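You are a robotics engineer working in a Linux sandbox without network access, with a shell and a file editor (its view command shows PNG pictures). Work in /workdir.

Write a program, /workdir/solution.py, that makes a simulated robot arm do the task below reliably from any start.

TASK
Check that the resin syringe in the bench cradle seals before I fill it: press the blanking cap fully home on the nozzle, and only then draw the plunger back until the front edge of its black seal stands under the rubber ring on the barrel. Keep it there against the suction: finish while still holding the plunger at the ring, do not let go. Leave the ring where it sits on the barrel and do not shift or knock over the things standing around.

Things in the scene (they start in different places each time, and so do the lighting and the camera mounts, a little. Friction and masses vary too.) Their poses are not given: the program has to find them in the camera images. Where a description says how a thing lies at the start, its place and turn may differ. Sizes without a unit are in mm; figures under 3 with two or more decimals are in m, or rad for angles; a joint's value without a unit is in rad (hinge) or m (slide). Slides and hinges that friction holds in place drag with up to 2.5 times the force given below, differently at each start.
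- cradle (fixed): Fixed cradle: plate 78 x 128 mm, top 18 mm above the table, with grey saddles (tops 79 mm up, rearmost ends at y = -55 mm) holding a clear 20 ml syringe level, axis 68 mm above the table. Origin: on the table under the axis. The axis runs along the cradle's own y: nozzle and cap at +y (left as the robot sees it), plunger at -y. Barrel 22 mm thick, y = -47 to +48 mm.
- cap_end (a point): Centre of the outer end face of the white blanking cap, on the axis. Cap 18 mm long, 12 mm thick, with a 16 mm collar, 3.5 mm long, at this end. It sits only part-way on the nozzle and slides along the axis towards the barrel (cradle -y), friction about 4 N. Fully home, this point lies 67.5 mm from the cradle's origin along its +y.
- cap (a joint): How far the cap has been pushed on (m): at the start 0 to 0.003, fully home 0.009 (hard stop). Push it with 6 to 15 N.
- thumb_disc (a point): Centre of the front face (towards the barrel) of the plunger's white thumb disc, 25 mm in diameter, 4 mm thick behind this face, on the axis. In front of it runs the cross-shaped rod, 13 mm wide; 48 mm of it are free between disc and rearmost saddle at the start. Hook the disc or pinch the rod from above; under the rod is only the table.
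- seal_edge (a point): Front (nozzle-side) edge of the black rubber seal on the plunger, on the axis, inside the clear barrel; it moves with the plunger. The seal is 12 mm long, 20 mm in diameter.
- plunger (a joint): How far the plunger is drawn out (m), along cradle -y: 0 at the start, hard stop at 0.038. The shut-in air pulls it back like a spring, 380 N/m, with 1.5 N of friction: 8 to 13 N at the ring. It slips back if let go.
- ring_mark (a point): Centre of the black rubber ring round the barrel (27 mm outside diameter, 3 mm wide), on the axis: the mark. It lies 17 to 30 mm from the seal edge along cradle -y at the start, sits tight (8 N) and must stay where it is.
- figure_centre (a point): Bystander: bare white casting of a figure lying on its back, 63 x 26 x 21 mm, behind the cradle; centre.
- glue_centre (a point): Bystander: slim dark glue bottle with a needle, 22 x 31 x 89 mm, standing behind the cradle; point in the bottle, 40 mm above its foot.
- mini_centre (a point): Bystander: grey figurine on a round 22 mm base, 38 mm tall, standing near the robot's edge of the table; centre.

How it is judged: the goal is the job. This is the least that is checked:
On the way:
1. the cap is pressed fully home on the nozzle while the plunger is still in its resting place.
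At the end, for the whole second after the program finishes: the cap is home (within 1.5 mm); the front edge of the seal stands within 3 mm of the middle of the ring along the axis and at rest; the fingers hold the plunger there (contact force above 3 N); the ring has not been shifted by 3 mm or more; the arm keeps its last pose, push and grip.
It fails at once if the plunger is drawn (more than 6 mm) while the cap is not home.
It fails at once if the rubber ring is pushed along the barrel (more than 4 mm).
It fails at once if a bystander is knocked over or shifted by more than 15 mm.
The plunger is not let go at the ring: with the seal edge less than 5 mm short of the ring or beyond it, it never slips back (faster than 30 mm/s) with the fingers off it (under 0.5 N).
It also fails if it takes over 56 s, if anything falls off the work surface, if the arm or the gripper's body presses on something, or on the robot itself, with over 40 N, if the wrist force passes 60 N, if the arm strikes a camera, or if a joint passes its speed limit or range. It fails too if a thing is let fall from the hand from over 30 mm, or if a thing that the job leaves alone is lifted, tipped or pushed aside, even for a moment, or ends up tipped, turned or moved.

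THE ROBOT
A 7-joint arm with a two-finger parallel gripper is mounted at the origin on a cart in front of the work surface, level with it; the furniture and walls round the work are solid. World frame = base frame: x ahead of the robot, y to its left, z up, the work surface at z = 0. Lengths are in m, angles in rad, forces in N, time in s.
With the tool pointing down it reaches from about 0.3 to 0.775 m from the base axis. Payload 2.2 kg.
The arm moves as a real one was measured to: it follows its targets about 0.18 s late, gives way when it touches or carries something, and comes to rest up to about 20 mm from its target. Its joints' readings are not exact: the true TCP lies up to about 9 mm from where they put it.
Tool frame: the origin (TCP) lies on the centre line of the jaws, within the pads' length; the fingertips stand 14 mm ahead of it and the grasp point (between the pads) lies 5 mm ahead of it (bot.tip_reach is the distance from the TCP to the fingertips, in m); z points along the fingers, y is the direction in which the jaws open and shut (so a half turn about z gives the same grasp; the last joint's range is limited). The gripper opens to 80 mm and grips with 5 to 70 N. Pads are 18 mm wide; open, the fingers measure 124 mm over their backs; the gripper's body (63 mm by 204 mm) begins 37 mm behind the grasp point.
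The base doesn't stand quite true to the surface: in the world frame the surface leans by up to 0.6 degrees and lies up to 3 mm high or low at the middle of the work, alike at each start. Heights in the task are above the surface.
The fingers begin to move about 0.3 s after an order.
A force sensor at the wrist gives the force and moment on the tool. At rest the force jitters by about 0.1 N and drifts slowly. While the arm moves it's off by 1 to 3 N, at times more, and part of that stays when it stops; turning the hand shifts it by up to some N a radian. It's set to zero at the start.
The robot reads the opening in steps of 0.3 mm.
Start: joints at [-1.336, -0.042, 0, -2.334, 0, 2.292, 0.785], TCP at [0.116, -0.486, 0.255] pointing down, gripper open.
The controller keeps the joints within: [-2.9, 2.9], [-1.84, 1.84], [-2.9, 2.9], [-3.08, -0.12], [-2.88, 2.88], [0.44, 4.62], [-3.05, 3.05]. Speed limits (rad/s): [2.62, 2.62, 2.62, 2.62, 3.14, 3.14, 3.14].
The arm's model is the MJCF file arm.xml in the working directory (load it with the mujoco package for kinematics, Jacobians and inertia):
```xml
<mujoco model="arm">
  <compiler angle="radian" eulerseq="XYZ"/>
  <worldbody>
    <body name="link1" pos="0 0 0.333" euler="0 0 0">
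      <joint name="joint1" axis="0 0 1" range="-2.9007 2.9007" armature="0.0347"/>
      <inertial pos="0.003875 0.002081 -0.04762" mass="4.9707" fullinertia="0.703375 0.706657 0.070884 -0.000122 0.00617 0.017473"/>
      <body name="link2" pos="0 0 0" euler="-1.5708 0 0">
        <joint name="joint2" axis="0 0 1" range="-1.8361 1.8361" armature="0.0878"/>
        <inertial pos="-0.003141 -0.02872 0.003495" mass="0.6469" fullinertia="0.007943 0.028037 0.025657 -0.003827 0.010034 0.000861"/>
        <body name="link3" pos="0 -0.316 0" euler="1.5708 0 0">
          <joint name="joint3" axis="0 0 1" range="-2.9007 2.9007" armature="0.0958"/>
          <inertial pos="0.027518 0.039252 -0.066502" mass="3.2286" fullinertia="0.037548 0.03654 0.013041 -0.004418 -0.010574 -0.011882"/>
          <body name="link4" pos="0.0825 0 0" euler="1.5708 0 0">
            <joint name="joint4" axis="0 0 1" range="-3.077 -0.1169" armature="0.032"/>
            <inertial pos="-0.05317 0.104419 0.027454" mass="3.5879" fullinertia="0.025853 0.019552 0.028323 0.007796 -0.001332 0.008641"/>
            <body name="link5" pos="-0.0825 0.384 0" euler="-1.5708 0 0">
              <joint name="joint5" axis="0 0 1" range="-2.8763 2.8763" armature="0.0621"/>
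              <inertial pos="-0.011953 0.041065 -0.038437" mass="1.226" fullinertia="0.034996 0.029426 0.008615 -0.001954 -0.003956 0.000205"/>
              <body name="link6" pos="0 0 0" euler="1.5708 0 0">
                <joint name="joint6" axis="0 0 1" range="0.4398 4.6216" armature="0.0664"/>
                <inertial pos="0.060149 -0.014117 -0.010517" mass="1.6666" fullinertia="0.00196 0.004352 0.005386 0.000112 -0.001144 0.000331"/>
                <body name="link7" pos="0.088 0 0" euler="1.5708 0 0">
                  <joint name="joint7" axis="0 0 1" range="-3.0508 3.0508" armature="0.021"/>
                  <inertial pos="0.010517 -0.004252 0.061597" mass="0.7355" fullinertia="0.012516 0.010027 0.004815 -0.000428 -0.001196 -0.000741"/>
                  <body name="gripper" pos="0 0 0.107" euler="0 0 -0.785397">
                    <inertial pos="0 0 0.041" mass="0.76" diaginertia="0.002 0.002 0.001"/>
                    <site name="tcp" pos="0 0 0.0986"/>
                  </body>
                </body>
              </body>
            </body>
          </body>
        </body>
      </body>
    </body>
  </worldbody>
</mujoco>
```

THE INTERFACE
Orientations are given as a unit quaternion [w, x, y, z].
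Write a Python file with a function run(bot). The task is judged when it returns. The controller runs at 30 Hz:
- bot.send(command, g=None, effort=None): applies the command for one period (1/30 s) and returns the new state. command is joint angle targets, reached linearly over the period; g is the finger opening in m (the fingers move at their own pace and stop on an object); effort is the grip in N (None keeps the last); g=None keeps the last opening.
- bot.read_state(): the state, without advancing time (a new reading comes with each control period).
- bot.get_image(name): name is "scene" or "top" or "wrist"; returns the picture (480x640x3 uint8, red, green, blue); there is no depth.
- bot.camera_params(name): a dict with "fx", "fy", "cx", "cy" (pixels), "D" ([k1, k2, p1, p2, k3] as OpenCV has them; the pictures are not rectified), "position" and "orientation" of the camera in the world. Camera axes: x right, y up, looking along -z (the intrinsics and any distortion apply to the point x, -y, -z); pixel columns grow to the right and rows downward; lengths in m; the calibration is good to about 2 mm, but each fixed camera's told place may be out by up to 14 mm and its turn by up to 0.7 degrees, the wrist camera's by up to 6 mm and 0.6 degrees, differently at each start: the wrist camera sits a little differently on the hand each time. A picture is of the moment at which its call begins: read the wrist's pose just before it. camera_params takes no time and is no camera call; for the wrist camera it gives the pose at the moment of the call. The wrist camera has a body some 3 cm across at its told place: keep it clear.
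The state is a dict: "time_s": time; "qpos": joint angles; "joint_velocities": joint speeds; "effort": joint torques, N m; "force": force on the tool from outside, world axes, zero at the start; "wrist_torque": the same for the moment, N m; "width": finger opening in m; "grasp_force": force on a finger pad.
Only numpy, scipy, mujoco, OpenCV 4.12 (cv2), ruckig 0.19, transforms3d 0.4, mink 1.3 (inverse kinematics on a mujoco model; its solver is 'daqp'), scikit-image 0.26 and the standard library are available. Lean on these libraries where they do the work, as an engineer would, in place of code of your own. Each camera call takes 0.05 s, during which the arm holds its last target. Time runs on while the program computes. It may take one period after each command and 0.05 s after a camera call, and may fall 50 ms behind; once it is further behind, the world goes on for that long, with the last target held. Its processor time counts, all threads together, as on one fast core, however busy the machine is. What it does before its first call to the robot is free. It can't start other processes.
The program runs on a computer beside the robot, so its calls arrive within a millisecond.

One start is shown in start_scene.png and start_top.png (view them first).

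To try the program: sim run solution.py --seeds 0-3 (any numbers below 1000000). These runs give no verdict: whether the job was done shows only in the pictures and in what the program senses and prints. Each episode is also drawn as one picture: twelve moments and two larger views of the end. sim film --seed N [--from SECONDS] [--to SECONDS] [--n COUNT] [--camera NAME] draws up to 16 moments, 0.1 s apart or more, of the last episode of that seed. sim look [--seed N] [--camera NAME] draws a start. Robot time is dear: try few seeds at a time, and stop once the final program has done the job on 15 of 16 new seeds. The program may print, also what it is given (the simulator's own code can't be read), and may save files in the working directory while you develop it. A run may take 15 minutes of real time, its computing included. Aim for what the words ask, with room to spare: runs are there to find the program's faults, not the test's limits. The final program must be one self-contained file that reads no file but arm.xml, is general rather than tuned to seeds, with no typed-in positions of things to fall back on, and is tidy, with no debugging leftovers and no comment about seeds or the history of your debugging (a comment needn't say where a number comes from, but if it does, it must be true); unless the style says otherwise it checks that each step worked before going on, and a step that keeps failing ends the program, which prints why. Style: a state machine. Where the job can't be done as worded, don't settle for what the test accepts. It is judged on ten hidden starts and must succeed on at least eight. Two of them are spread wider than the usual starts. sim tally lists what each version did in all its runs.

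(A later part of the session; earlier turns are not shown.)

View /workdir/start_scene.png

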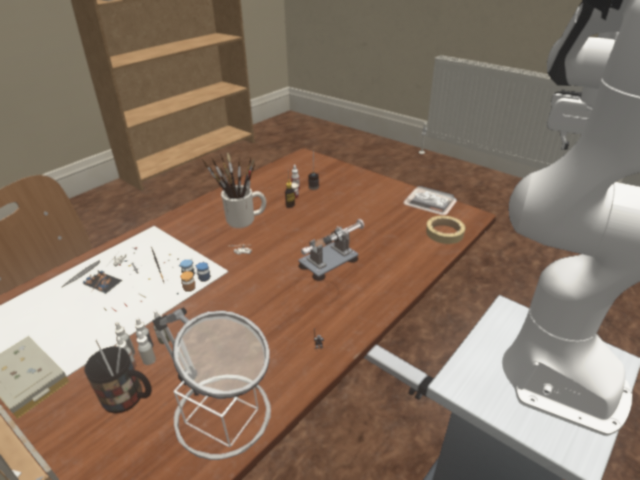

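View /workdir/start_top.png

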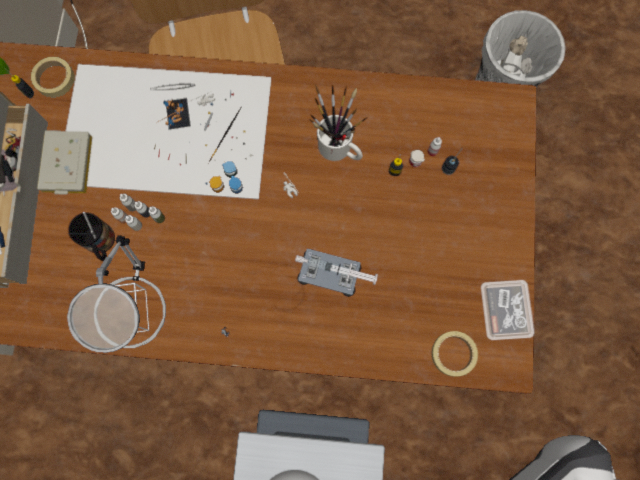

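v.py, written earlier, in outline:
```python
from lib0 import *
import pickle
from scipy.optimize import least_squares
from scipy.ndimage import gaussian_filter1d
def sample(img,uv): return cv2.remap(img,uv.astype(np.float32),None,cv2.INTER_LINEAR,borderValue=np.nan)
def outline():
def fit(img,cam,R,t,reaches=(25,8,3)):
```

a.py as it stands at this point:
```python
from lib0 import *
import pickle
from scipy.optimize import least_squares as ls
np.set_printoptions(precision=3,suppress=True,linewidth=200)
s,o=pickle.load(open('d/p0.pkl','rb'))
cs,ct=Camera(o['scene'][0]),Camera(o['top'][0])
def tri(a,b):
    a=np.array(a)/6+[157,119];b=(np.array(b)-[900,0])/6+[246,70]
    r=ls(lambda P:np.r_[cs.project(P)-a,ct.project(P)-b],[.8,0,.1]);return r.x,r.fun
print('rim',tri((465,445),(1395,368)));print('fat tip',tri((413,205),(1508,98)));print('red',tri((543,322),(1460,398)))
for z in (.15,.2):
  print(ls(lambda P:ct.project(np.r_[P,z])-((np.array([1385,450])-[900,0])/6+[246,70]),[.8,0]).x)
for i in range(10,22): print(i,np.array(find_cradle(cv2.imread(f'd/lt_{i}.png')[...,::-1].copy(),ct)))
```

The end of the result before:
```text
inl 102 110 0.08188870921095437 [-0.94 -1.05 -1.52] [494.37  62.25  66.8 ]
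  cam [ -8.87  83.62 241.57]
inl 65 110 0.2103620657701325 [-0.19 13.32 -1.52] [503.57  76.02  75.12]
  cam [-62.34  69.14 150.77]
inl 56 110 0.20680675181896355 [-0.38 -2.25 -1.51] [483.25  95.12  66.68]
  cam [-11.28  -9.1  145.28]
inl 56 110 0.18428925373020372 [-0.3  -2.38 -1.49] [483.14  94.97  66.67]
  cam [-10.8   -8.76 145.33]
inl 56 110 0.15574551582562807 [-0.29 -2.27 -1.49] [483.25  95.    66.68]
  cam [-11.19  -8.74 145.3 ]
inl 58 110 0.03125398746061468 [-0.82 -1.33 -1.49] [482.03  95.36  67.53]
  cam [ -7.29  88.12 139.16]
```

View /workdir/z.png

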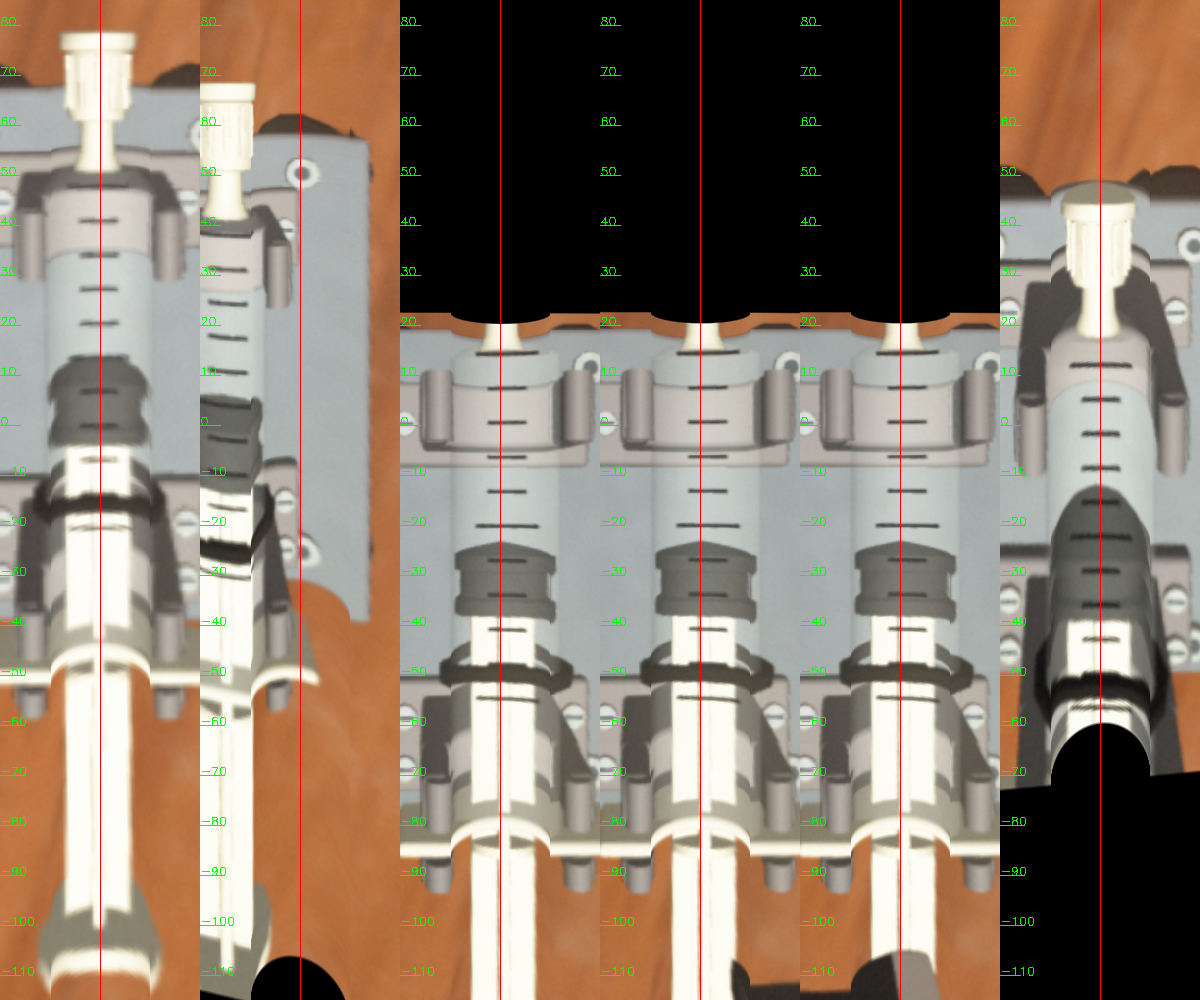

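```bash
cd /workdir; cat > a.py <<'E'
from v import *
top,log,pics=pickle.load(open('d/p1.pkl','rb'))
out=[]
for s,c,im in [pics[i] for i in (1,2,3,6)]:
    cam=Camera(c)
    R,t=fit(im,cam,Rotation.from_euler('z',.288).as_matrix(),np.array([.494,.062,.068]),(12,4,3))
    print('  cam',R.T@(cam.pos-t)*1e3)
    def prof(r,x,ys): 
        P=np.stack([0*ys+x,ys,0*ys+np.sqrt(r*r-x*x)],-1)*1e-3
        return sample(im[...,2].astype(np.float32),cam.project(P@R.T+t)[None])[0]
    def edge(r,x,a,b,sg):
        ys=np.arange(a,b,.05);g=sg*gaussian_filter1d(prof(r,x,ys),6,order=1);return ys[np.nan_to_num(g).argmax()]
    print('  cap',edge(8,0,70,85,-1),'seal rear',edge(10,4,-7,0,-1),'ring',edge(13.5,4,-20,-16,-1),edge(13.5,4,-16,-12,1),'rib',edge(6.5,0,-106,-98,1), 'disc',edge(12.5,0,-111,-104,1))
    ys=np.arange(85,-115,-.2);xs=np.arange(-45,45,.2)
    Y,X=np.meshgrid(ys,xs,indexing='ij');Z=0*X
    o=cv2.remap(im,cam.project(np.stack([X,Y,Z],-1)*1e-3@R.T+t).astype(np.float32),None,1)
    for y in range(-110,85,10): cv2.line(o,(0,(85-y)*5),(450,(85-y)*5),(0,255,0));cv2.putText(o,str(y),(0,(85-y)*5),0,.4,(0,255,0))
    for x in(-6.5,6.5):cv2.line(o,(int(225+5*x),0),(int(225+5*x),1000),(255,0,0))
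    out.append(o[...,::-1])
cv2.imwrite('z.png',np.hstack(out))
E
python a.py
```

View /workdir/z.png

```text
inl 102 110 0.17452267536452665 [-0.91 -1.12 -0.03] [494.32  62.23  66.74]
  cam [ -8.6   83.69 241.61]
  cap 78.54999999999951 seal rear -4.20000000000001 ring -19.449999999999992 -12.649999999999952 rib -103.35000000000015 disc -107.05000000000022
inl 102 110 0.12177446698244024 [-1.03 -1.22 -0.04] [493.2   62.49  67.5 ]
  cam [ -8.65  77.12 169.89]
  cap 78.29999999999953 seal rear -4.450000000000009 ring -19.149999999999988 -12.49999999999995 rib -102.85000000000018 disc -111.0
inl 97 110 0.23080321156880454 [-0.59 -0.83  0.01] [494.47  61.97  67.41]
  cam [-16.24  25.28 144.56]
  cap 70.0 seal rear -3.300000000000013 ring -18.69999999999998 -12.349999999999948 rib -102.95000000000017 disc -107.10000000000022
inl 104 110 0.022359735711152105 [-0.75 -1.31 -0.02] [491.92  62.15  68.15]
  cam [ -7.48 122.9  138.92]
  cap 78.14999999999954 seal rear -4.350000000000009 ring -17.99999999999997 -12.299999999999947 rib -106.0 disc -111.0
```

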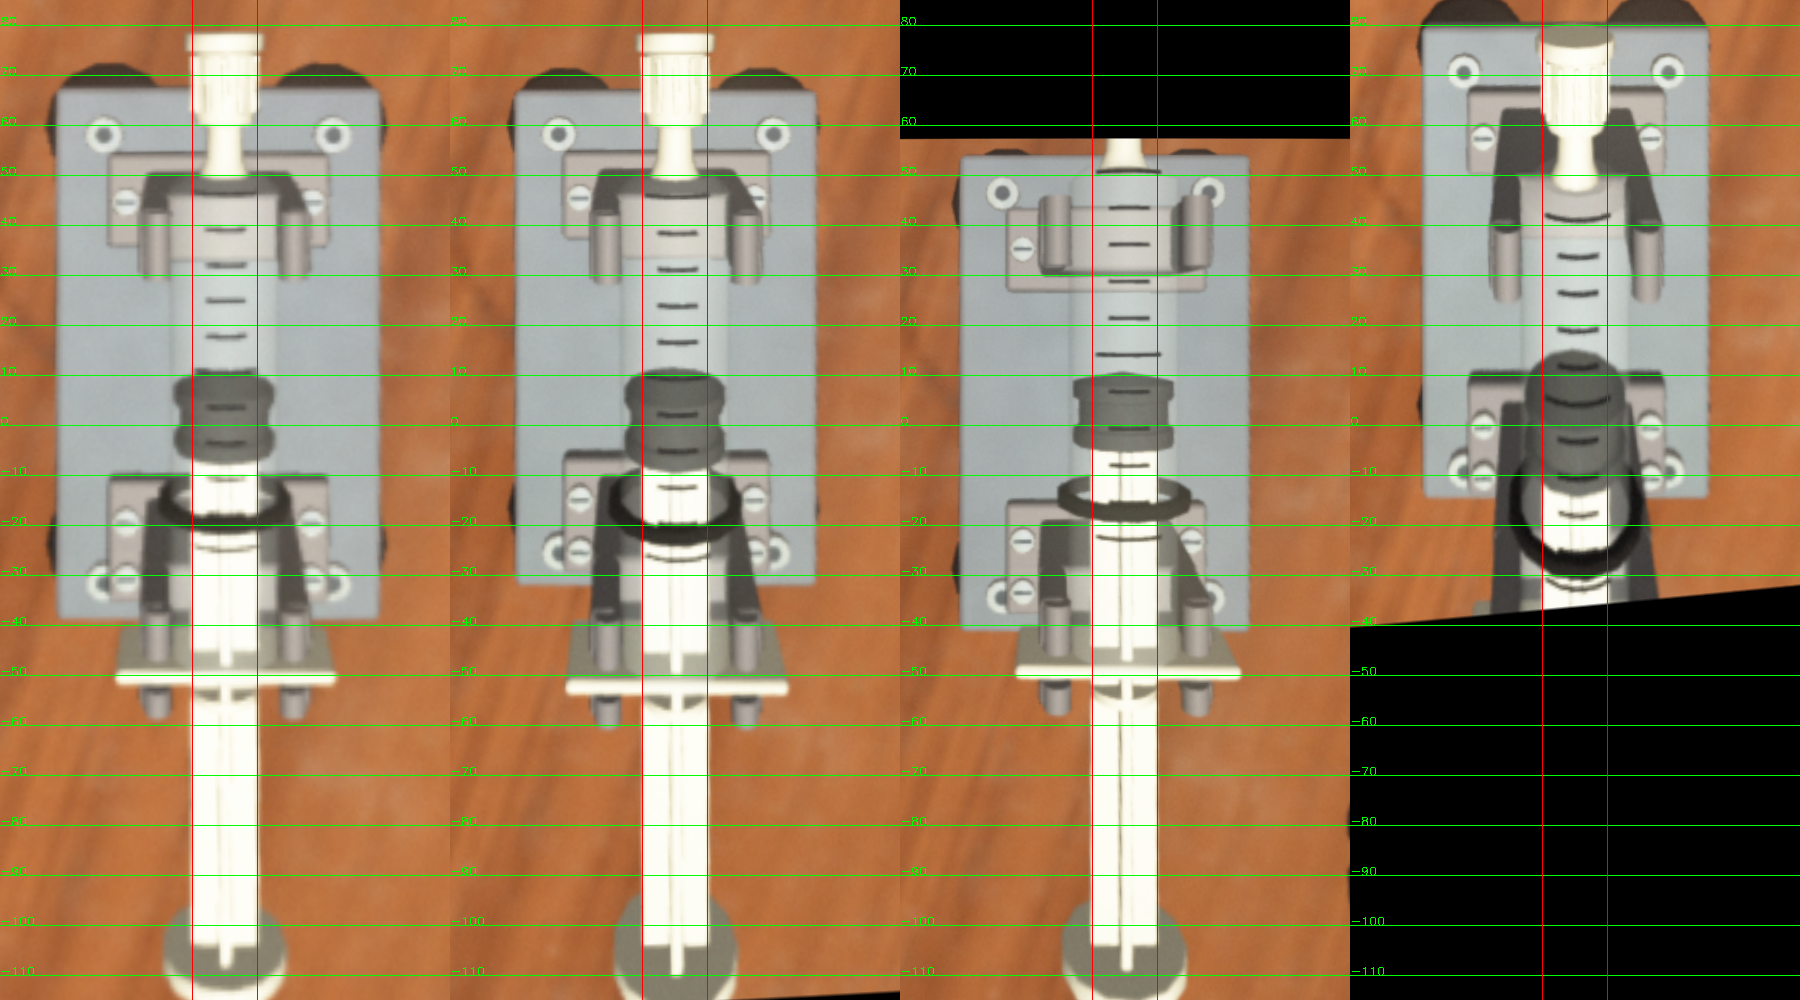

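```bash
cd /workdir; cat > a.py <<'E'
from v import *
top,log,pics=pickle.load(open('d/p1.pkl','rb'))
ims=[pics[0][2],pics[4][2],pics[5][2]]+[cv2.imread(f'd/lw_{i}.png')[...,::-1] for i in range(10,22)]
out=[]
for im in ims:
    f=cv2.GaussianBlur(im.astype(np.float32),(0,0),.8)
    warm=(f[...,0]-f[...,2])/(f.sum(-1)+30)
    m=((warm<.5*np.median(warm))&(f[...,1]<110)).astype(np.uint8);m[:320]=0
    m=cv2.morphologyEx(m,cv2.MORPH_OPEN,np.ones((5,5)))
    o=im[...,::-1].copy();o[(m>0)&(cv2.erode(m,None)==0)]=(0,255,0);out.append(o[330:430,90:560])
cv2.imwrite('z.png',cv2.resize(np.vstack([np.hstack(out[i:i+2]) for i in range(0,14,2)]),None,fx=2,fy=2,interpolation=0))
for i in (0,4,5):
    im=pics[i][2].astype(int);print(pics[i][0]['width'])
    c=(135,230,305)[(0,4,5).index(i)];print(im[358:370,c+5,0], im[396:408,c-5,0])
    for v in (366,370,380,390):
        r=im[v,:,0]<60;print(v,np.flatnonzero(np.diff(r))+.5)
E
python a.py
```

View /workdir/z.png

```text
0.08064
[193 197 202 208 210 163  64  52  51  54  54  57] [ 64  63  62  60  64  63  67  91 125 127 127 126]
366 [127.5 167.5]
370 [124.5 168.5]
380 [117.5 119.5 120.5 123.5 124.5 127.5 128.5 130.5 132.5 133.5 134.5 136.5 137.5 138.5 139.5 141.5 159.5 168.5]
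390 [112.5 113.5 116.5 118.5 125.5 126.5 131.5 132.5 147.5 153.5 156.5 171.5]
0.029952
[167 166 166 160 139  79  39  35  35  34  36  33] [36 38 36 37 39 41 63 88 96 99 97 97]
366 [224.5 262.5 375.5 411.5]
370 [223.5 263.5 374.5 413.5]
380 [219.5 262.5 375.5 378.5 382.5 417.5]
390 [216.5 263.5 373.5 421.5]
0.000576
[181 179 181 178 152  83  39  35  36  40  37  37] [ 35  39  36  36  36  42  78  97 100 102 103 103]
366 [282.5 354.5]
370 [282.5 355.5]
380 [281.5 356.5]
390 [279.5 358.5]
```

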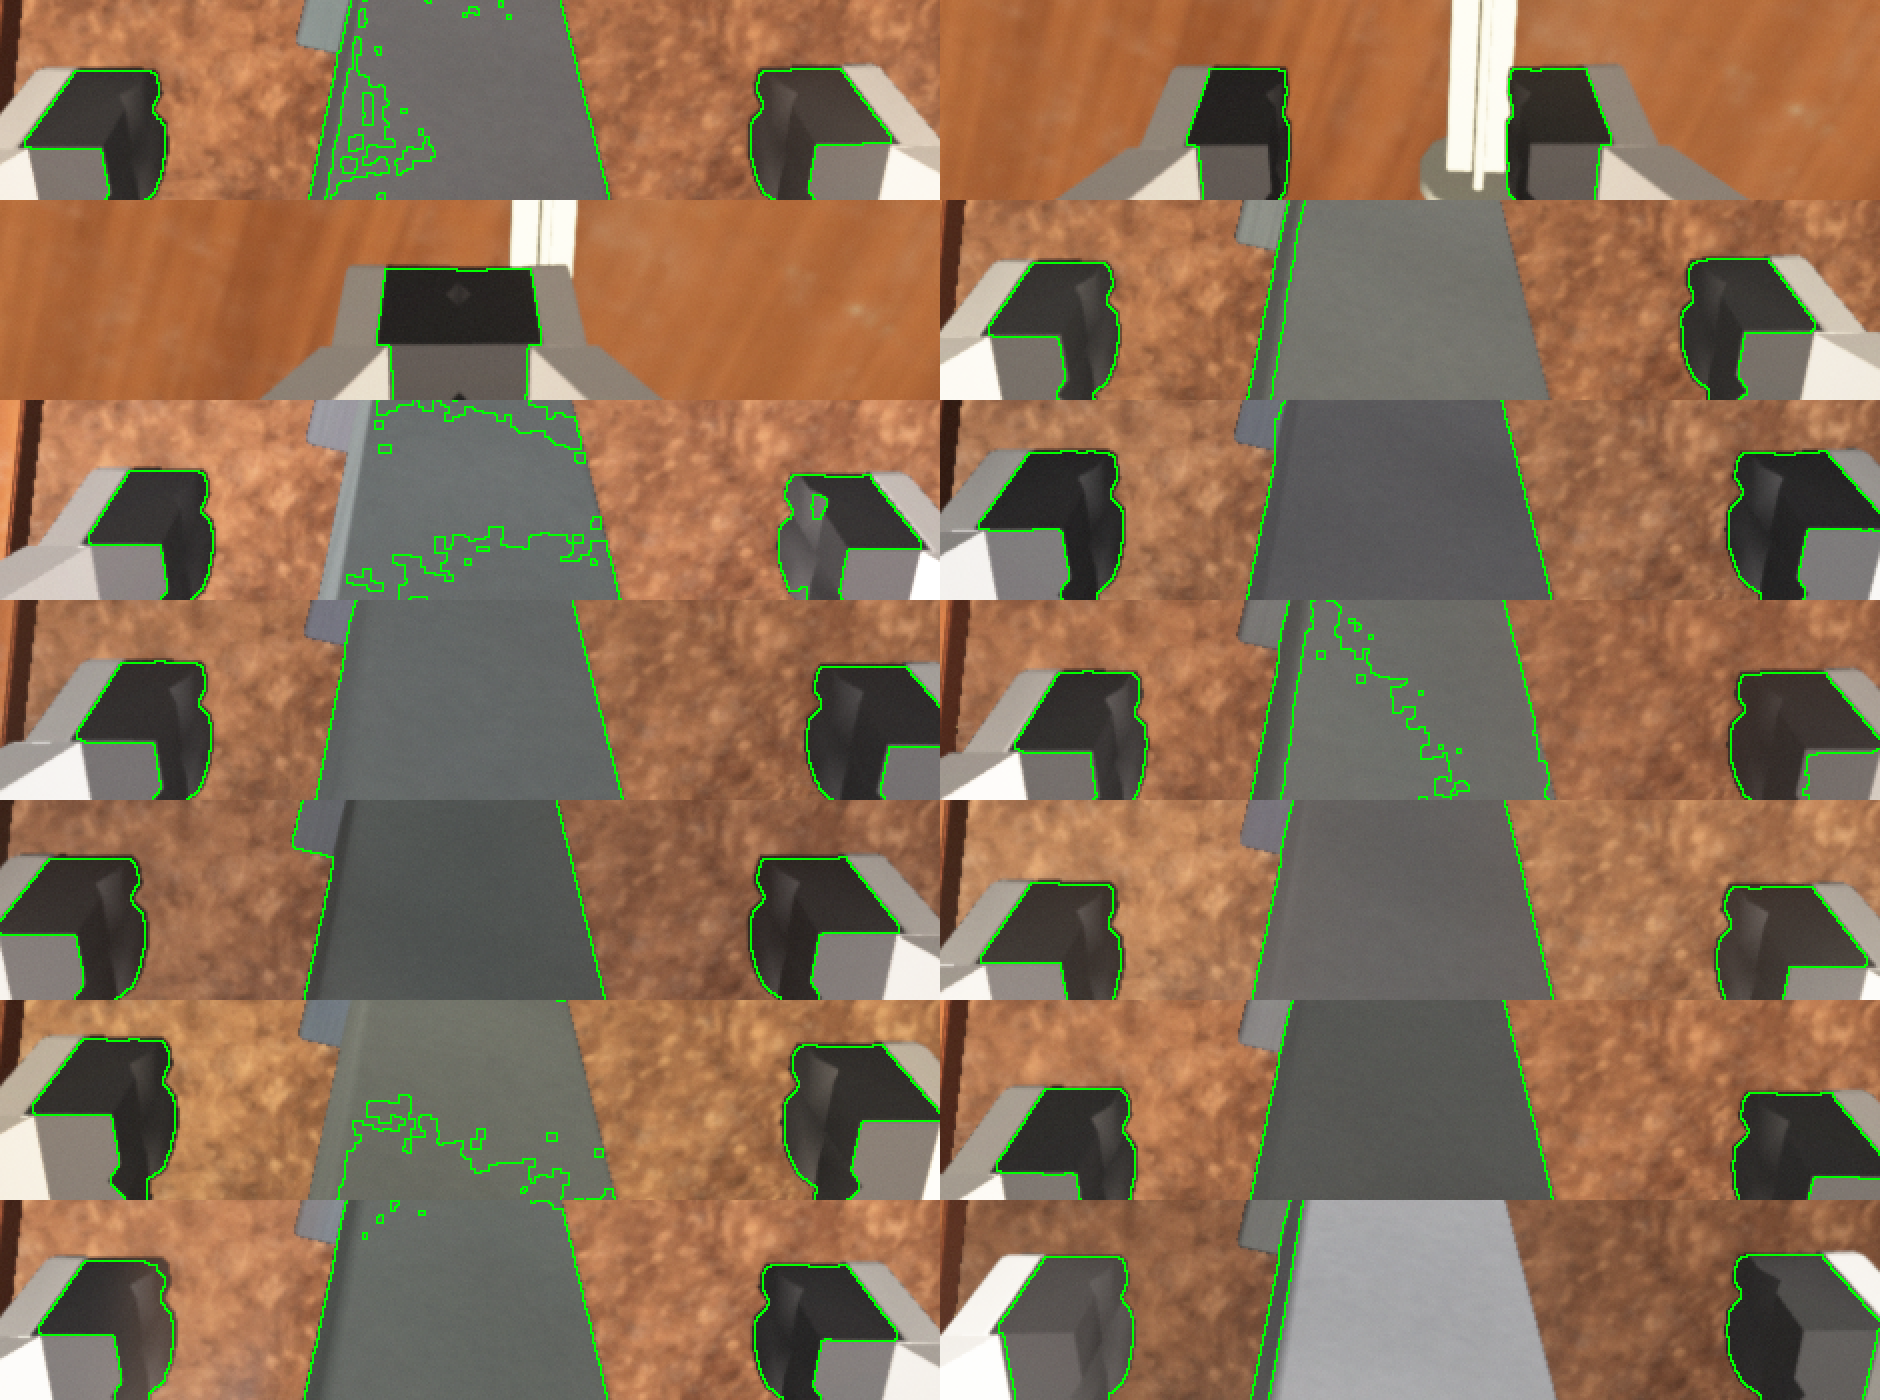

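```bash
cd /workdir; cat > solution.py <<'E'
"""Seal check of a syringe: press the cap home, then draw the plunger to the ring and hold it.

The top camera finds the cradle roughly; everything fine is measured with the wrist camera.
The syringe frame has its origin on the axis above the cradle's origin, y towards the cap, z up.
The hand points down throughout, jaws across the axis, with its camera on the cap's side.
"""
from collections import Counter, deque
from enum import Enum, auto

import cv2
import mink
import mujoco
import numpy as np
import ruckig
from scipy.ndimage import (gaussian_filter1d, grey_closing, maximum_filter1d,
                           uniform_filter1d)
from scipy.optimize import least_squares
from scipy.spatial.transform import Rotation

DT = 1 / 30
TIME_LIMIT = 53.0
MAX_TRIES = 3

# Cradle and syringe (m)
PLATE_HALF_X, PLATE_HALF_Y = 0.039, 0.064
PLATE_CENTRE_Y = -0.003
PLATE_TOP, AXIS_HEIGHT = 0.018, 0.068
CAP_HOME, CAP_RADIUS = 0.0675, 0.008
RING_RADIUS, RING_WIDTH = 0.0135, 0.003
SEAL_RADIUS, SEAL_LENGTH = 0.010, 0.012
ROD_WIDTH = 0.013

# Hand (m)
PAD_HALF_WIDTH = 0.009
ROD_OPENING = 0.036

# Places of the TCP in the syringe frame (m). The views lie on the robot's side of the axis,
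# which keeps the wide gripper body away from the things behind the cradle.
FAR_VIEW = (-0.025, -0.010, 0.140)
NEAR_VIEW = (-0.012, -0.012, 0.070)
TRAVEL_Z = 0.050
WORK_Z = 0.005
GRIP_Y = -0.072
CAP_STANDOFF = 0.012

# Forces (N)
PRESS_FORCE = 13.0
GRIP_FORCE = 40.0
BUMP_FORCE = 8.0
MAX_PULL = 25.0
MIN_SUCTION = 3.0

# Tolerances (m)
CAP_TOLERANCE = 0.0008
DRAW_TOLERANCE = 0.0005
HOLD_TOLERANCE = 0.0012


class StepFailed(Exception):
    """A step did not give the result it should."""


class OutOfTime(Exception):
    """The time allowed for the job is used up."""


# ---------------------------------------------------------------- vision

class Camera:
    """A camera in the world, with OpenCV's axes."""

    def __init__(self, params):
        self.focal = np.array([params["fx"], params["fy"]])
        self.centre = np.array([params["cx"], params["cy"]])
        self.matrix = np.array([[params["fx"], 0, params["cx"]],
                                [0, params["fy"], params["cy"]], [0, 0, 1.0]])
        self.distortion = np.array(params["D"], float)
        self.position = np.array(params["position"], float)
        self.rotation = (Rotation.from_quat(params["orientation"], scalar_first=True).as_matrix()
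                         @ np.diag([1.0, -1.0, -1.0]))

    def project(self, points):
        local = (points - self.position) @ self.rotation
        pixels, _ = cv2.projectPoints(local.reshape(-1, 1, 3), np.zeros(3), np.zeros(3),
                                      self.matrix, self.distortion)
        return pixels.reshape(*points.shape[:-1], 2)

    def rays(self, pixels):
        """World directions of the pixels, scaled to unit depth."""
        flat = cv2.undistortPoints(np.array(pixels, float)[:, None], self.matrix, self.distortion)
        return np.c_[flat[:, 0], np.ones(len(flat))] @ self.rotation.T


class Frame:
    """The syringe frame in the world."""

    def __init__(self, origin, yaw, lean=(0.0, 0.0)):
        self.origin, self.yaw = np.array(origin, float), yaw
        self.rotation = Rotation.from_euler("xyz", [*lean, yaw]).as_matrix()
        self.axis = self.rotation[:, 1]

    def to_world(self, points):
        return np.asarray(points) @ self.rotation.T + self.origin

    def to_local(self, points):
        return (np.asarray(points) - self.origin) @ self.rotation

    def hand_pose(self, point):
        return np.r_[self.to_world(point), 0.0, 0.0, self.yaw]


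def sample(picture, pixels):
    """Values of a one-channel picture at the pixels, NaN outside it."""
    return cv2.remap(picture.astype(np.float32), pixels.astype(np.float32), None,
                     cv2.INTER_LINEAR, borderValue=np.nan)


def warmth(image):
    """High on wood and floor, near zero on grey, black and white."""
    rgb = image.astype(np.float32)
    return (rgb[..., 0] - rgb[..., 2]) / (rgb.sum(-1) + 30)


def find_plate(image, camera, x_range, y_range, yaws):
    """Rough frame, from the best match of a plate-sized grey patch with wood all round it."""
    step, half, border = 0.002, 46, 0.016
    xs = np.arange(x_range[0] - half * step, x_range[1] + half * step, step)
    ys = np.arange(y_range[0] - half * step, y_range[1] + half * step, step)
    x, y = np.meshgrid(xs, ys, indexing="ij")
    warm = sample(warmth(image), camera.project(np.dstack([x, y, np.full_like(x, PLATE_TOP)])))
    grey = np.nan_to_num(np.clip(1 - warm / np.nanmedian(warm), 0, 1)).astype(np.float32)

    u, v = np.mgrid[-half:half + 1, -half:half + 1] * step
    matches = []
    for yaw in yaws:
        outside = np.maximum(np.abs(u * np.cos(yaw) + v * np.sin(yaw)) - PLATE_HALF_X,
                             np.abs(v * np.cos(yaw) - u * np.sin(yaw)) - PLATE_HALF_Y)
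        plate, rim = outside < 0, (outside >= 0) & (outside < border)
        template = (plate / plate.sum() - rim / rim.sum()).astype(np.float32)
        _, score, _, (col, row) = cv2.minMaxLoc(cv2.matchTemplate(grey, template, cv2.TM_CCORR))
        matches.append((score, xs[row + half], ys[col + half], yaw))
    score, x, y, yaw = max(matches)
    if score < 0.5:
        raise StepFailed(f"no cradle in the picture (best match {score:.2f})")
    centre = Frame((x, y, AXIS_HEIGHT), yaw)
    return Frame(centre.to_world((0, -PLATE_CENTRE_Y, 0)), yaw)


def plate_outline():
    """Points on the plate's edges, clear of the syringe, and their outward normals."""
    rows = []
    for side in (-1, 1):
        rows += [(side * PLATE_HALF_X, y, side, 0) for y in np.linspace(-0.060, 0.060, 31)]
        rows += [(side * x, end * PLATE_HALF_Y, 0, end)
                 for x in np.linspace(0.014, 0.036, 12) for end in (-1, 1)]
    x, y, nx, ny = np.array(rows).T
    return np.c_[x, y + PLATE_CENTRE_Y, np.full_like(x, PLATE_TOP - AXIS_HEIGHT)], np.c_[nx, ny, 0 * x]


def fit_plate(image, camera, guess):
    """Exact frame, from the plate's edges, across which the blue channel drops."""
    points, normals = plate_outline()
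    level_sigma = 0.02

    def project(pose, local):
        return camera.project(Frame(pose[:3], pose[3], pose[4:]).to_world(local))

    pose = np.r_[guess.origin, guess.yaw, 0.0, 0.0]
    for reach in (16, 6, 3):
        pixels = project(pose, points)
        along = project(pose, points + 1e-3 * np.cross((0, 0, 1), normals)) - pixels
        across = along[:, ::-1] * (-1, 1) / np.linalg.norm(along, axis=1, keepdims=True)
        offsets = np.arange(-reach - 3, reach + 3.1, 0.25)
        scans = sample(image[..., 2], pixels[:, None] + offsets[:, None] * across[:, None])
        drop = np.nan_to_num(-gaussian_filter1d(scans, 2, axis=1, order=1))
        drop[:, np.abs(offsets) > reach] = 0
        edges = pixels + offsets[drop.argmax(1), None] * across
        found = drop.max(1) > 2.0

        def residuals(trial):
            misses = ((project(trial, points) - edges) * across).sum(1)
            return np.r_[misses[found], trial[4:] / level_sigma]

        fit = least_squares(residuals, pose, loss="cauchy", f_scale=reach / 6,
                            x_scale=[0.1, 0.1, 0.1, 1, 1, 1], max_nfev=25)
        pose = fit.x
    share = (np.abs(fit.fun[:-2]) < 1.0).sum() / len(points)
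    if share < 0.7:
        raise StepFailed(f"the plate's outline fits badly ({share:.0%} of its edge found)")
    return Frame(pose[:3], pose[3], pose[4:])


def find_fingertips(image, camera, expected):
    """Where the camera sees the point midway between the open pads' near, inner tip corners."""
    warm = cv2.GaussianBlur(warmth(image), (0, 0), 0.8)
    neutral = (warm < 0.5 * np.median(warm)).astype(np.uint8)
    neutral = cv2.morphologyEx(neutral, cv2.MORPH_OPEN, np.ones((5, 5)))
    _, labels = cv2.connectedComponents(neutral)
    pixels = camera.project(expected)
    corners = []
    for (u, v), other in zip(pixels.astype(int), pixels[::-1]):
        inward = 1 if other[0] > u else -1
        finger = labels[v + 65, u - inward * 50]
        rows, cols = np.nonzero(labels == finger)
        near = (np.abs(cols - u) < 45) & (np.abs(rows - v) < 60)
        rows, cols = rows[near], cols[near]
        if finger == 0 or len(rows) < 200:
            raise StepFailed("a fingertip is not to be seen")
        top = np.sort(rows)[15]
        inner = inward * (inward * cols[rows <= top + 7]).max()
        corners.append((inner + inward, top - 1))
    rays = camera.rays(corners)
    depth = np.linalg.norm(expected[0] - expected[1]) / np.linalg.norm(rays[0] - rays[1])
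    return camera.position + depth * rays.mean(0)


class SyringeView:
    """Positions along the axis, read from one wrist picture."""

    STEP = 0.0001

    def __init__(self, image, camera, frame):
        self.blue, self.camera, self.frame = image[..., 2], camera, frame

    def cells(self, length):
        return round(length / self.STEP)

    def profile(self, radius, half_angle, start, stop):
        """Brightness along the top of a cylinder round the axis, as far as it is in view."""
        ys = np.arange(start, stop, self.STEP)
        y, angle = np.meshgrid(ys, np.radians(np.linspace(-half_angle, half_angle, 21)))
        local = np.dstack([radius * np.sin(angle), y, radius * np.cos(angle)])
        values = sample(self.blue, self.camera.project(self.frame.to_world(local))).mean(0)
        seen = np.isfinite(values)
        if seen.sum() < self.cells(0.015):
            raise StepFailed("the syringe is out of view")
        return ys[seen], values[seen]

    def shifted(self, values, length):
        """For each place, the value that lies this much nearer the cap."""
        return values[np.clip(np.arange(len(values)) + self.cells(length), 0, len(values) - 1)]

    def edge_near(self, ys, values, y, sign):
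        slope = sign * gaussian_filter1d(values, 2, order=1)
        return ys[np.where(np.abs(ys - y) < 0.001, slope, -np.inf).argmax()]

    def cap_end(self):
        """The outer end of the white cap: the last steep drop in brightness."""
        ys, values = self.profile(CAP_RADIUS, 30, CAP_HOME - 0.006, CAP_HOME + 0.016)
        drop = self.shifted(values, -0.001) - self.shifted(values, 0.001)
        if drop.max() < 30:
            raise StepFailed("the cap is not to be seen")
        return self.edge_near(ys, values, ys[drop.argmax()], -1)

    def ring(self):
        """The middle of the ring: a dark band, brighter on both sides."""
        ys, values = self.profile(RING_RADIUS, 70, -0.034, -0.002)
        band = uniform_filter1d(values, self.cells(0.002))
        contrast = np.minimum(self.shifted(band, -RING_WIDTH), self.shifted(band, RING_WIDTH)) / band
        if contrast.max() < 1.15:
            raise StepFailed("the ring is not to be seen")
        y = ys[contrast.argmax()]
        return (self.edge_near(ys, values, y - RING_WIDTH / 2, -1)
                + self.edge_near(ys, values, y + RING_WIDTH / 2, 1)) / 2

    def seal_edge(self):
        """The seal's front edge, which the ring may hide, from its rear edge on the white rod."""
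        ys, values = self.profile(SEAL_RADIUS, 22, -0.042, 0.014)
        values = grey_closing(values, self.cells(0.0012))  # wipes out the scale marks
        rod = self.shifted(uniform_filter1d(values, self.cells(0.001)), -0.001)
        seal = self.shifted(maximum_filter1d(values, self.cells(0.008)), 0.0045)
        contrast = rod - seal
        if contrast.max() < 30:
            raise StepFailed("the seal is not to be seen")
        return self.edge_near(ys, values, ys[contrast.argmax()], -1) + SEAL_LENGTH

    def gap(self):
        """How much further the plunger has to be drawn."""
        return self.seal_edge() - self.ring()


# ---------------------------------------------------------------- motion

class Arm:
    """Cartesian control. A pose is x, y, z and the roll, pitch and yaw from pointing down.

    The arm yields to load and joint friction, so an integral term is added to the reference.
    """

    DOWN = Rotation.from_matrix([[0, 1, 0], [1, 0, 0], [0, 0, -1]])
    LAG_STEPS = 6
    GAIN = 3.0
    MAX_TRIM = np.array([0.04, 0.04, 0.04, 0.15, 0.15, 0.15])

    def __init__(self, bot):
        self.bot = bot
        self.model = mujoco.MjModel.from_xml_path("arm.xml")
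        self.measured = mink.Configuration(self.model)
        self.commanded = mink.Configuration(self.model)
        self.tcp_task = mink.FrameTask("tcp", "site", position_cost=1.0, orientation_cost=1.0)
        self.elbow_task = mink.PostureTask(self.model, cost=[0, 0, 0.01, 0, 0, 0, 0])
        self.elbow_task.set_target(np.zeros(7))
        self.limits = [mink.ConfigurationLimit(self.model, min_distance_from_limits=0.05)]
        self.forces = deque(maxlen=3)
        self.force_zero = np.zeros(3)
        self.take(bot.read_state())
        self.commanded.update(self.state["qpos"])
        self.reference = self.pose.copy()
        self.history = deque([self.pose.copy()], maxlen=self.LAG_STEPS)
        self.trim = np.zeros(6)
        self.opening, self.effort = None, None

    def take(self, state):
        self.state = state
        self.forces.append(state["force"])
        self.measured.update(state["qpos"])
        self.tcp = self.measured.get_transform_frame_to_world("tcp", "site")
        turn = Rotation.from_matrix(self.tcp.rotation().as_matrix()) * self.DOWN.inv()
        self.pose = np.r_[self.tcp.translation(), turn.as_euler("xyz")]

    @property
    def force(self):
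        return np.mean(self.forces, axis=0) - self.force_zero

    def zero_force(self):
        self.force_zero = np.mean(self.forces, axis=0)

    def send(self):
        if self.state["time_s"] > TIME_LIMIT:
            raise OutOfTime
        self.take(self.bot.send(self.commanded.q, self.opening, self.effort))

    def rest(self, seconds):
        """Keep the joint targets as they are."""
        for _ in range(round(seconds / DT)):
            self.send()

    def error(self, yielding):
        error = self.history[0] - self.pose
        for direction in yielding:
            error[:3] -= direction * (direction @ error[:3])
        return error

    def step(self, yielding=()):
        """One period. Position errors along the yielding directions are left alone."""
        self.history.append(self.reference.copy())
        speed = np.linalg.norm(self.history[-1][:3] - self.history[0][:3]) / (self.LAG_STEPS * DT)
        gain = self.GAIN / (1 + (speed / 0.08) ** 2)
        self.trim = np.clip(self.trim + gain * DT * self.error(yielding), -self.MAX_TRIM, self.MAX_TRIM)
        target = self.reference + self.trim
        turn = (Rotation.from_euler("xyz", target[3:]) * self.DOWN).as_matrix()
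        self.tcp_task.set_target(
            mink.SE3.from_rotation_and_translation(mink.SO3.from_matrix(turn), target[:3]))
        for _ in range(2):
            change = mink.solve_ik(self.commanded, [self.tcp_task, self.elbow_task], 1.0, "daqp",
                                   damping=1e-4, limits=self.limits)
            self.commanded.integrate_inplace(change, 1.0)
        self.send()

    def anchor(self):
        """Make the present pose the reference, without changing the joint targets."""
        self.trim += self.reference - self.pose
        self.reference = self.pose.copy()
        self.history = deque([self.pose.copy()], maxlen=self.LAG_STEPS)

    @staticmethod
    def increments(change, speed):
        """The steps, one per period, of a smooth straight move by this change of pose."""
        request, trajectory = ruckig.InputParameter(6), ruckig.Trajectory(6)
        request.current_position = [0.0] * 6
        request.target_position = list(change)
        request.max_velocity = [speed] * 3 + [1.6] * 3
        request.max_acceleration = [0.5] * 3 + [2.5] * 3
        request.max_jerk = [3.0] * 3 + [15.0] * 3
        request.synchronization = ruckig.Synchronization.Phase
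        ruckig.Ruckig(6).calculate(request, trajectory)
        times = np.minimum(np.arange(0, trajectory.duration + DT, DT), trajectory.duration)
        return np.diff([trajectory.at_time(t)[0] for t in times], axis=0)

    def move(self, pose, speed, tolerance=None, guarded=False):
        """Go to a pose and, given a tolerance, wait until the hand is that near it."""
        def step():
            self.step()
            if guarded and np.linalg.norm(self.force) > BUMP_FORCE:
                raise StepFailed("the hand bumped into something")

        self.zero_force()
        for increment in self.increments(pose - self.reference, speed):
            self.reference += increment
            step()
        if tolerance is None:
            return
        for count in range(round(2.0 / DT)):
            step()
            miss = np.linalg.norm(pose[:3] - self.pose[:3])
            if count >= self.LAG_STEPS and miss < tolerance:
                return
        if miss > 2 * tolerance:
            raise StepFailed(f"the hand stopped {miss * 1e3:.1f} mm from its target")

    def wait_for_fingers(self):
        self.rest(0.4)
        for _ in range(15):
            width = self.state["width"]
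            self.rest(0.1)
            if abs(self.state["width"] - width) < 0.0005:
                return


# ---------------------------------------------------------------- the job

class State(Enum):
    CALIBRATE = auto()
    LOCATE = auto()
    SURVEY = auto()
    PRESS_CAP = auto()
    CHECK_CAP = auto()
    GRIP_ROD = auto()
    DRAW = auto()
    HOLD = auto()
    DONE = auto()


class SealCheck:
    """The state machine. Each state's method returns the next state or raises StepFailed."""

    def __init__(self, bot):
        self.bot = bot
        self.arm = Arm(bot)
        self.mount_error = np.zeros(3)  # of the wrist camera, in the tool frame
        self.frame = None
        self.cap_end = None
        self.presses = 0
        # state: (its method, the state to go on from if it fails)
        self.states = {
            State.CALIBRATE: (self.calibrate, State.CALIBRATE),
            State.LOCATE: (self.locate, State.LOCATE),
            State.SURVEY: (self.survey, State.LOCATE),
            State.PRESS_CAP: (self.press_cap, State.CHECK_CAP),
            State.CHECK_CAP: (self.check_cap, State.CHECK_CAP),
            State.GRIP_ROD: (self.grip_rod, State.CHECK_CAP),
            State.DRAW: (self.draw, State.DRAW),
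            State.HOLD: (self.hold, State.DRAW),
        }

    def run(self):
        state, failures = State.CALIBRATE, Counter()
        while state is not State.DONE:
            method, fallback = self.states[state]
            try:
                state = method()
            except StepFailed as reason:
                failures[state] += 1
                if failures[state] >= MAX_TRIES:
                    self.say(f"giving up, {state.name} keeps failing: {reason}")
                    return
                self.say(f"{state.name} failed: {reason}")
                state = fallback
            except OutOfTime:
                self.say(f"giving up, out of time in {state.name}")
                return

    def say(self, text):
        print(f"[{self.arm.state['time_s']:4.1f} s] {text}")

    def wrist_picture(self):
        camera = Camera(self.bot.camera_params("wrist"))
        camera.position += self.arm.tcp.rotation().apply(self.mount_error)
        return self.bot.get_image("wrist"), camera

    def go(self, point, speed=0.2, **options):
        self.arm.move(self.frame.hand_pose(point), speed, **options)

    def rise(self):
        x, y, _ = self.frame.to_local(self.arm.reference[:3])
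        self.go((x, y, TRAVEL_Z))

    def calibrate(self):
        """Correct the wrist camera's told place by where it sees the fingertips."""
        arm = self.arm
        arm.rest(0.1)
        corners = np.array([arm.tcp.apply(np.array(
            [PAD_HALF_WIDTH, side * arm.state["width"] / 2, self.bot.tip_reach])) for side in (-1, 1)])
        seen = find_fingertips(*self.wrist_picture(), corners)
        error = arm.tcp.rotation().inverse().apply(corners.mean(0) - seen)
        if np.linalg.norm(error) > 0.014:
            raise StepFailed("the fingertips are not where the wrist camera should see them")
        self.mount_error = error
        self.say(f"wrist camera corrected by {np.round(error * 1e3, 1)} mm")
        return State.LOCATE

    def locate(self):
        """Find the cradle in the top picture, anywhere within reach in front of the robot."""
        camera = Camera(self.bot.camera_params("top"))
        self.frame = find_plate(self.bot.get_image("top"), camera, (0.34, 0.76), (-0.28, 0.28),
                                np.radians(np.arange(-60, 61, 4)))
        return State.SURVEY

    def survey(self):
        """Measure the cradle and the cap from above with the wrist camera."""
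        self.arm.opening = 0.0
        self.go(FAR_VIEW, speed=0.35, tolerance=0.008)
        self.arm.rest(0.3)
        image, camera = self.wrist_picture()
        window = np.array([-0.05, 0.05])
        rough = find_plate(image, camera, self.frame.origin[0] + window, self.frame.origin[1] + window,
                           self.frame.yaw + np.radians(np.arange(-8, 9, 2)))
        self.frame = fit_plate(image, camera, rough)
        self.cap_end = SyringeView(image, camera, self.frame).cap_end()
        self.say(f"cradle at {np.round(self.frame.origin[:2], 3)} m, turned "
                 f"{np.degrees(self.frame.yaw):.1f} deg; cap {(self.cap_end - CAP_HOME) * 1e3:.1f} mm from home")
        return State.PRESS_CAP

    def press_cap(self):
        """Come down beyond the cap and push it on with the side of the shut fingers."""
        self.presses += 1
        self.arm.opening = 0.0
        y = self.cap_end + PAD_HALF_WIDTH + CAP_STANDOFF
        self.go((0, y, TRAVEL_Z), tolerance=0.005)
        try:
            self.go((0, y, WORK_Z), speed=0.05, tolerance=0.0015, guarded=True)
            self.push_to_stop()
        finally:
            self.go((0, y, self.frame.to_local(self.arm.reference[:3])[2]), speed=0.08)
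            self.rise()
        return State.CHECK_CAP

    def push_to_stop(self):
        """Advance along the axis, under force control, until the cap moves no more."""
        arm, axis = self.arm, self.frame.axis
        arm.rest(0.2)
        arm.zero_force()
        track = deque(maxlen=round(0.5 / DT))
        for _ in range(round(8.0 / DT)):
            force = arm.force @ axis
            arm.reference[:3] -= axis * DT * np.clip(0.003 * (PRESS_FORCE - force), -0.015, 0.015)
            arm.step(yielding=[axis])
            face = self.frame.to_local(arm.pose[:3])[1] - PAD_HALF_WIDTH
            if face < CAP_HOME - 0.010:
                raise StepFailed("the fingers missed the cap")
            if force > PRESS_FORCE - 1.5:
                track.append(face)
            if len(track) == track.maxlen and np.ptp(track) < 0.0003:
                self.say(f"cap stopped under {force:.1f} N")
                return
        raise StepFailed("the cap did not come to a stop")

    def check_cap(self):
        """Look at the cap from close by. The plunger is touched only once the cap is seen home."""
        self.arm.opening = ROD_OPENING
        self.go(NEAR_VIEW, tolerance=0.004)
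        self.arm.rest(0.3)
        image, camera = self.wrist_picture()
        self.frame = fit_plate(image, camera, self.frame)
        view = SyringeView(image, camera, self.frame)
        self.cap_end = view.cap_end()
        short = self.cap_end - CAP_HOME
        self.say(f"cap {short * 1e3:.1f} mm from home, seal edge {view.gap() * 1e3:.1f} mm from the ring")
        if short < CAP_TOLERANCE:
            return State.GRIP_ROD
        if self.presses >= MAX_TRIES:
            raise StepFailed("the cap will not go home")
        return State.PRESS_CAP

    def grip_rod(self):
        """Pinch the rod just behind the saddles, from where the camera sees seal and ring."""
        arm = self.arm
        self.go((0, GRIP_Y, TRAVEL_Z), tolerance=0.003)
        try:
            self.go((0, GRIP_Y, WORK_Z), speed=0.04, tolerance=0.0012, guarded=True)
            arm.rest(0.2)
            arm.zero_force()
            arm.opening, arm.effort = 0.0, GRIP_FORCE
            arm.wait_for_fingers()
            self.check_grip()
        except StepFailed:
            arm.opening = ROD_OPENING
            arm.wait_for_fingers()
            self.rise()
            raise
        arm.anchor()
        return State.DRAW

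    def check_grip(self):
        width, force = self.arm.state["width"], self.arm.state["grasp_force"]
        if abs(width - ROD_WIDTH) > 0.004 or force < GRIP_FORCE / 4:
            raise StepFailed(f"no grip on the rod (opening {width * 1e3:.1f} mm, {force:.0f} N)")

    def measure_gap(self):
        return SyringeView(*self.wrist_picture(), self.frame).gap()

    def draw(self):
        """Draw the plunger in strokes, looking after each, until the seal edge is at the ring."""
        for _ in range(6):
            self.arm.rest(0.2)
            self.check_grip()
            gap = self.measure_gap()
            self.say(f"seal edge {gap * 1e3:.1f} mm from the ring, pull {self.arm.force @ self.frame.axis:.1f} N")
            if abs(gap) < DRAW_TOLERANCE:
                return State.HOLD
            if not -0.006 < gap < 0.034:
                raise StepFailed("the measured distance to the ring is not plausible")
            self.stroke(gap - 0.0015 if gap > 0.005 else gap)
        raise StepFailed("the seal edge does not settle at the ring")

    def stroke(self, length):
        """Pull the rod along the axis, giving way to any force across it."""
        arm, axis = self.arm, self.frame.axis
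        across = self.frame.rotation.T[[0, 2]]

        def step():
            if np.linalg.norm(arm.force) > MAX_PULL:
                raise StepFailed("the plunger is jammed")
            arm.reference[:3] += 0.001 * DT * (across @ arm.force) @ across
            arm.step(yielding=across)

        lead = (arm.reference[:3] - arm.pose[:3]) @ axis
        for increment in arm.increments(np.r_[-(length + lead) * axis, 0, 0, 0], 0.012):
            arm.reference += increment
            step()
        for _ in range(round(2.0 / DT)):
            step()
            if abs((arm.reference[:3] - arm.pose[:3]) @ axis) < 0.0002:
                return

    def hold(self):
        """Keep still for a while and see that the plunger stays, with the suction pulling at it."""
        self.arm.rest(0.5)
        before = self.measure_gap()
        self.arm.rest(1.5)
        gap = self.measure_gap()
        self.check_grip()
        if abs(gap) > HOLD_TOLERANCE or abs(gap - before) > DRAW_TOLERANCE:
            raise StepFailed(f"the plunger moved from {before * 1e3:.1f} to {gap * 1e3:.1f} mm off the ring")
        suction = self.arm.force @ self.frame.axis
        verdict = "the syringe seals" if suction > MIN_SUCTION else "no suction, the syringe LEAKS"
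        self.say(f"holding the seal edge {gap * 1e3:.1f} mm from the ring against {suction:.1f} N: {verdict}")
        return State.DONE


def run(bot):
    SealCheck(bot).run()
E
cat > wrap.py <<'E'

import pickle as _pk, zlib as _z
_run=run
class _B:
    def __init__(s,b): s.b=b;s.log=[];s.pics=[];s.tip_reach=b.tip_reach;s.job=None
    def read_state(s): return s.b.read_state()
    def camera_params(s,n): return s.b.camera_params(n)
    def get_image(s,n):
        st=s.b.read_state();p=s.b.camera_params(n);im=s.b.get_image(n);f=s.job.frame
        s.pics.append((n,st,p,im,s.job.mount_error.copy(),None if f is None else dict(f.__dict__)));return im
    def send(s,c,g=None,e=None):
        st=s.b.send(c,g,e);a=s.job.arm;s.log.append((c.copy(),st,a.reference.copy(),a.pose.copy(),a.trim.copy(),a.force.copy()));return st
def run(bot):
    b=_B(bot);b.job=SealCheck(b)
    try:
        b.job.run(); b.job.arm.rest(1.0); b.job.measure_gap(); print('1s later gap',b.job.measure_gap()*1e3)
    finally:
        n='d/e_%06x.pkl'%(_z.crc32(b.pics[0][3].tobytes())&0xffffff);_pk.dump((b.log,b.pics,b.job.frame.__dict__),open(n,'wb'));print(n)
E
cat > a.py <<'E'
from solution import *
import pickle,time
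np.set_printoptions(precision=2,suppress=True,linewidth=200)
top,log,pics=pickle.load(open('d/p1.pkl','rb'))
t=time.process_time();f=find_plate(top[1],Camera(top[0]),(0.34, 0.76), (-0.28, 0.28),np.radians(np.arange(-60, 61, 4)));print(f.origin,f.yaw,time.process_time()-t)
w=np.array([-.05,.05]);t=time.process_time()
f=find_plate(pics[1][2],Camera(pics[1][1]),f.origin[0]+w,f.origin[1]+w,f.yaw+np.radians(np.arange(-8,9,2)));print(f.origin*1e3,f.yaw,time.process_time()-t)
for i in (1,2,3,6):
    s,c,im=pics[i];t=time.process_time();g=fit_plate(im,Camera(c),f);v=SyringeView(im,Camera(c),g);print(g.origin*1e3,g.yaw,time.process_time()-t)
    for fn in (v.cap_end,v.seal_edge,v.ring):
        try: print('   ',fn.__name__,fn()*1e3)
        except StepFailed as e: print(e)
class B:
    def read_state(s): return pics[0][0]
    def send(s,c,g,e): return dict(pics[0][0],qpos=c.copy())
a=Arm(B());print(a.pose)
cs=np.array([a.tcp.apply(np.array([.009,s*.0403,.0136])) for s in (-1,1)])
for im in [pics[0][2]]+[cv2.imread(f'd/lw_{i}.png')[...,::-1] for i in range(10,22)]:
    print(a.tcp.rotation().inverse().apply(cs.mean(0)-find_fingertips(im,Camera(pics[0][1]),cs))*1e3)
a.GAIN=0;t=time.process_time();n=len(a.increments(f.hand_pose(FAR_VIEW)-a.reference,.35));a.move(f.hand_pose(FAR_VIEW),.35);print(a.pose,a.commanded.q,n,(time.process_time()-t)/n)
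E
python a.py
```

```text
[0.48 0.09 0.07] 0.2792526803190927 0.5553760489999999
[494.35  65.77  68.  ] 0.2792526803190927 0.12550460900000004
[493.26  65.06  66.67] 0.28768274460532456 0.10707363700000005
    cap_end 75.5000000000004
    seal_edge 4.800000000000995
    ring -17.09999999999952
[492.46  65.33  67.47] 0.28752715465117445 0.10358163099999995
    cap_end 75.40000000000042
    seal_edge 4.700000000000991
    ring -17.049999999999518
[493.64  64.92  67.36] 0.2883810378305575 0.10084421800000021
the syringe is out of view
    seal_edge 5.6000000000010175
    ring -16.499999999999503
[491.08  65.    68.14] 0.28771190721280454 0.11270190099999988
    cap_end 75.2000000000004
    seal_edge 4.700000000000991
    ring -16.09999999999949
[ 0.12 -0.49  0.25 -0.    0.   -2.91]
[5.   3.72 0.2 ]
[ 6.36  3.55 -3.71]
[ 8.09 -1.49 -3.14]
[1.06 0.21 2.2 ]
[ 3.41 -3.03  1.52]
[ 5.52 -1.67  0.36]
[1.48 5.05 2.71]
[5.95 1.09 2.76]
[-0.58  1.02  2.37]
[ 6.58 -1.02  2.97]
[ 4.24  3.18 -0.06]
[ 2.61 -0.52  0.89]
[1.09 0.01 0.38]
[ 0.47  0.05  0.21  0.   -0.    0.28] [ 0.1  -0.02  0.   -2.46 -0.    2.43 -0.96] 84 0.0013978836428571477
```

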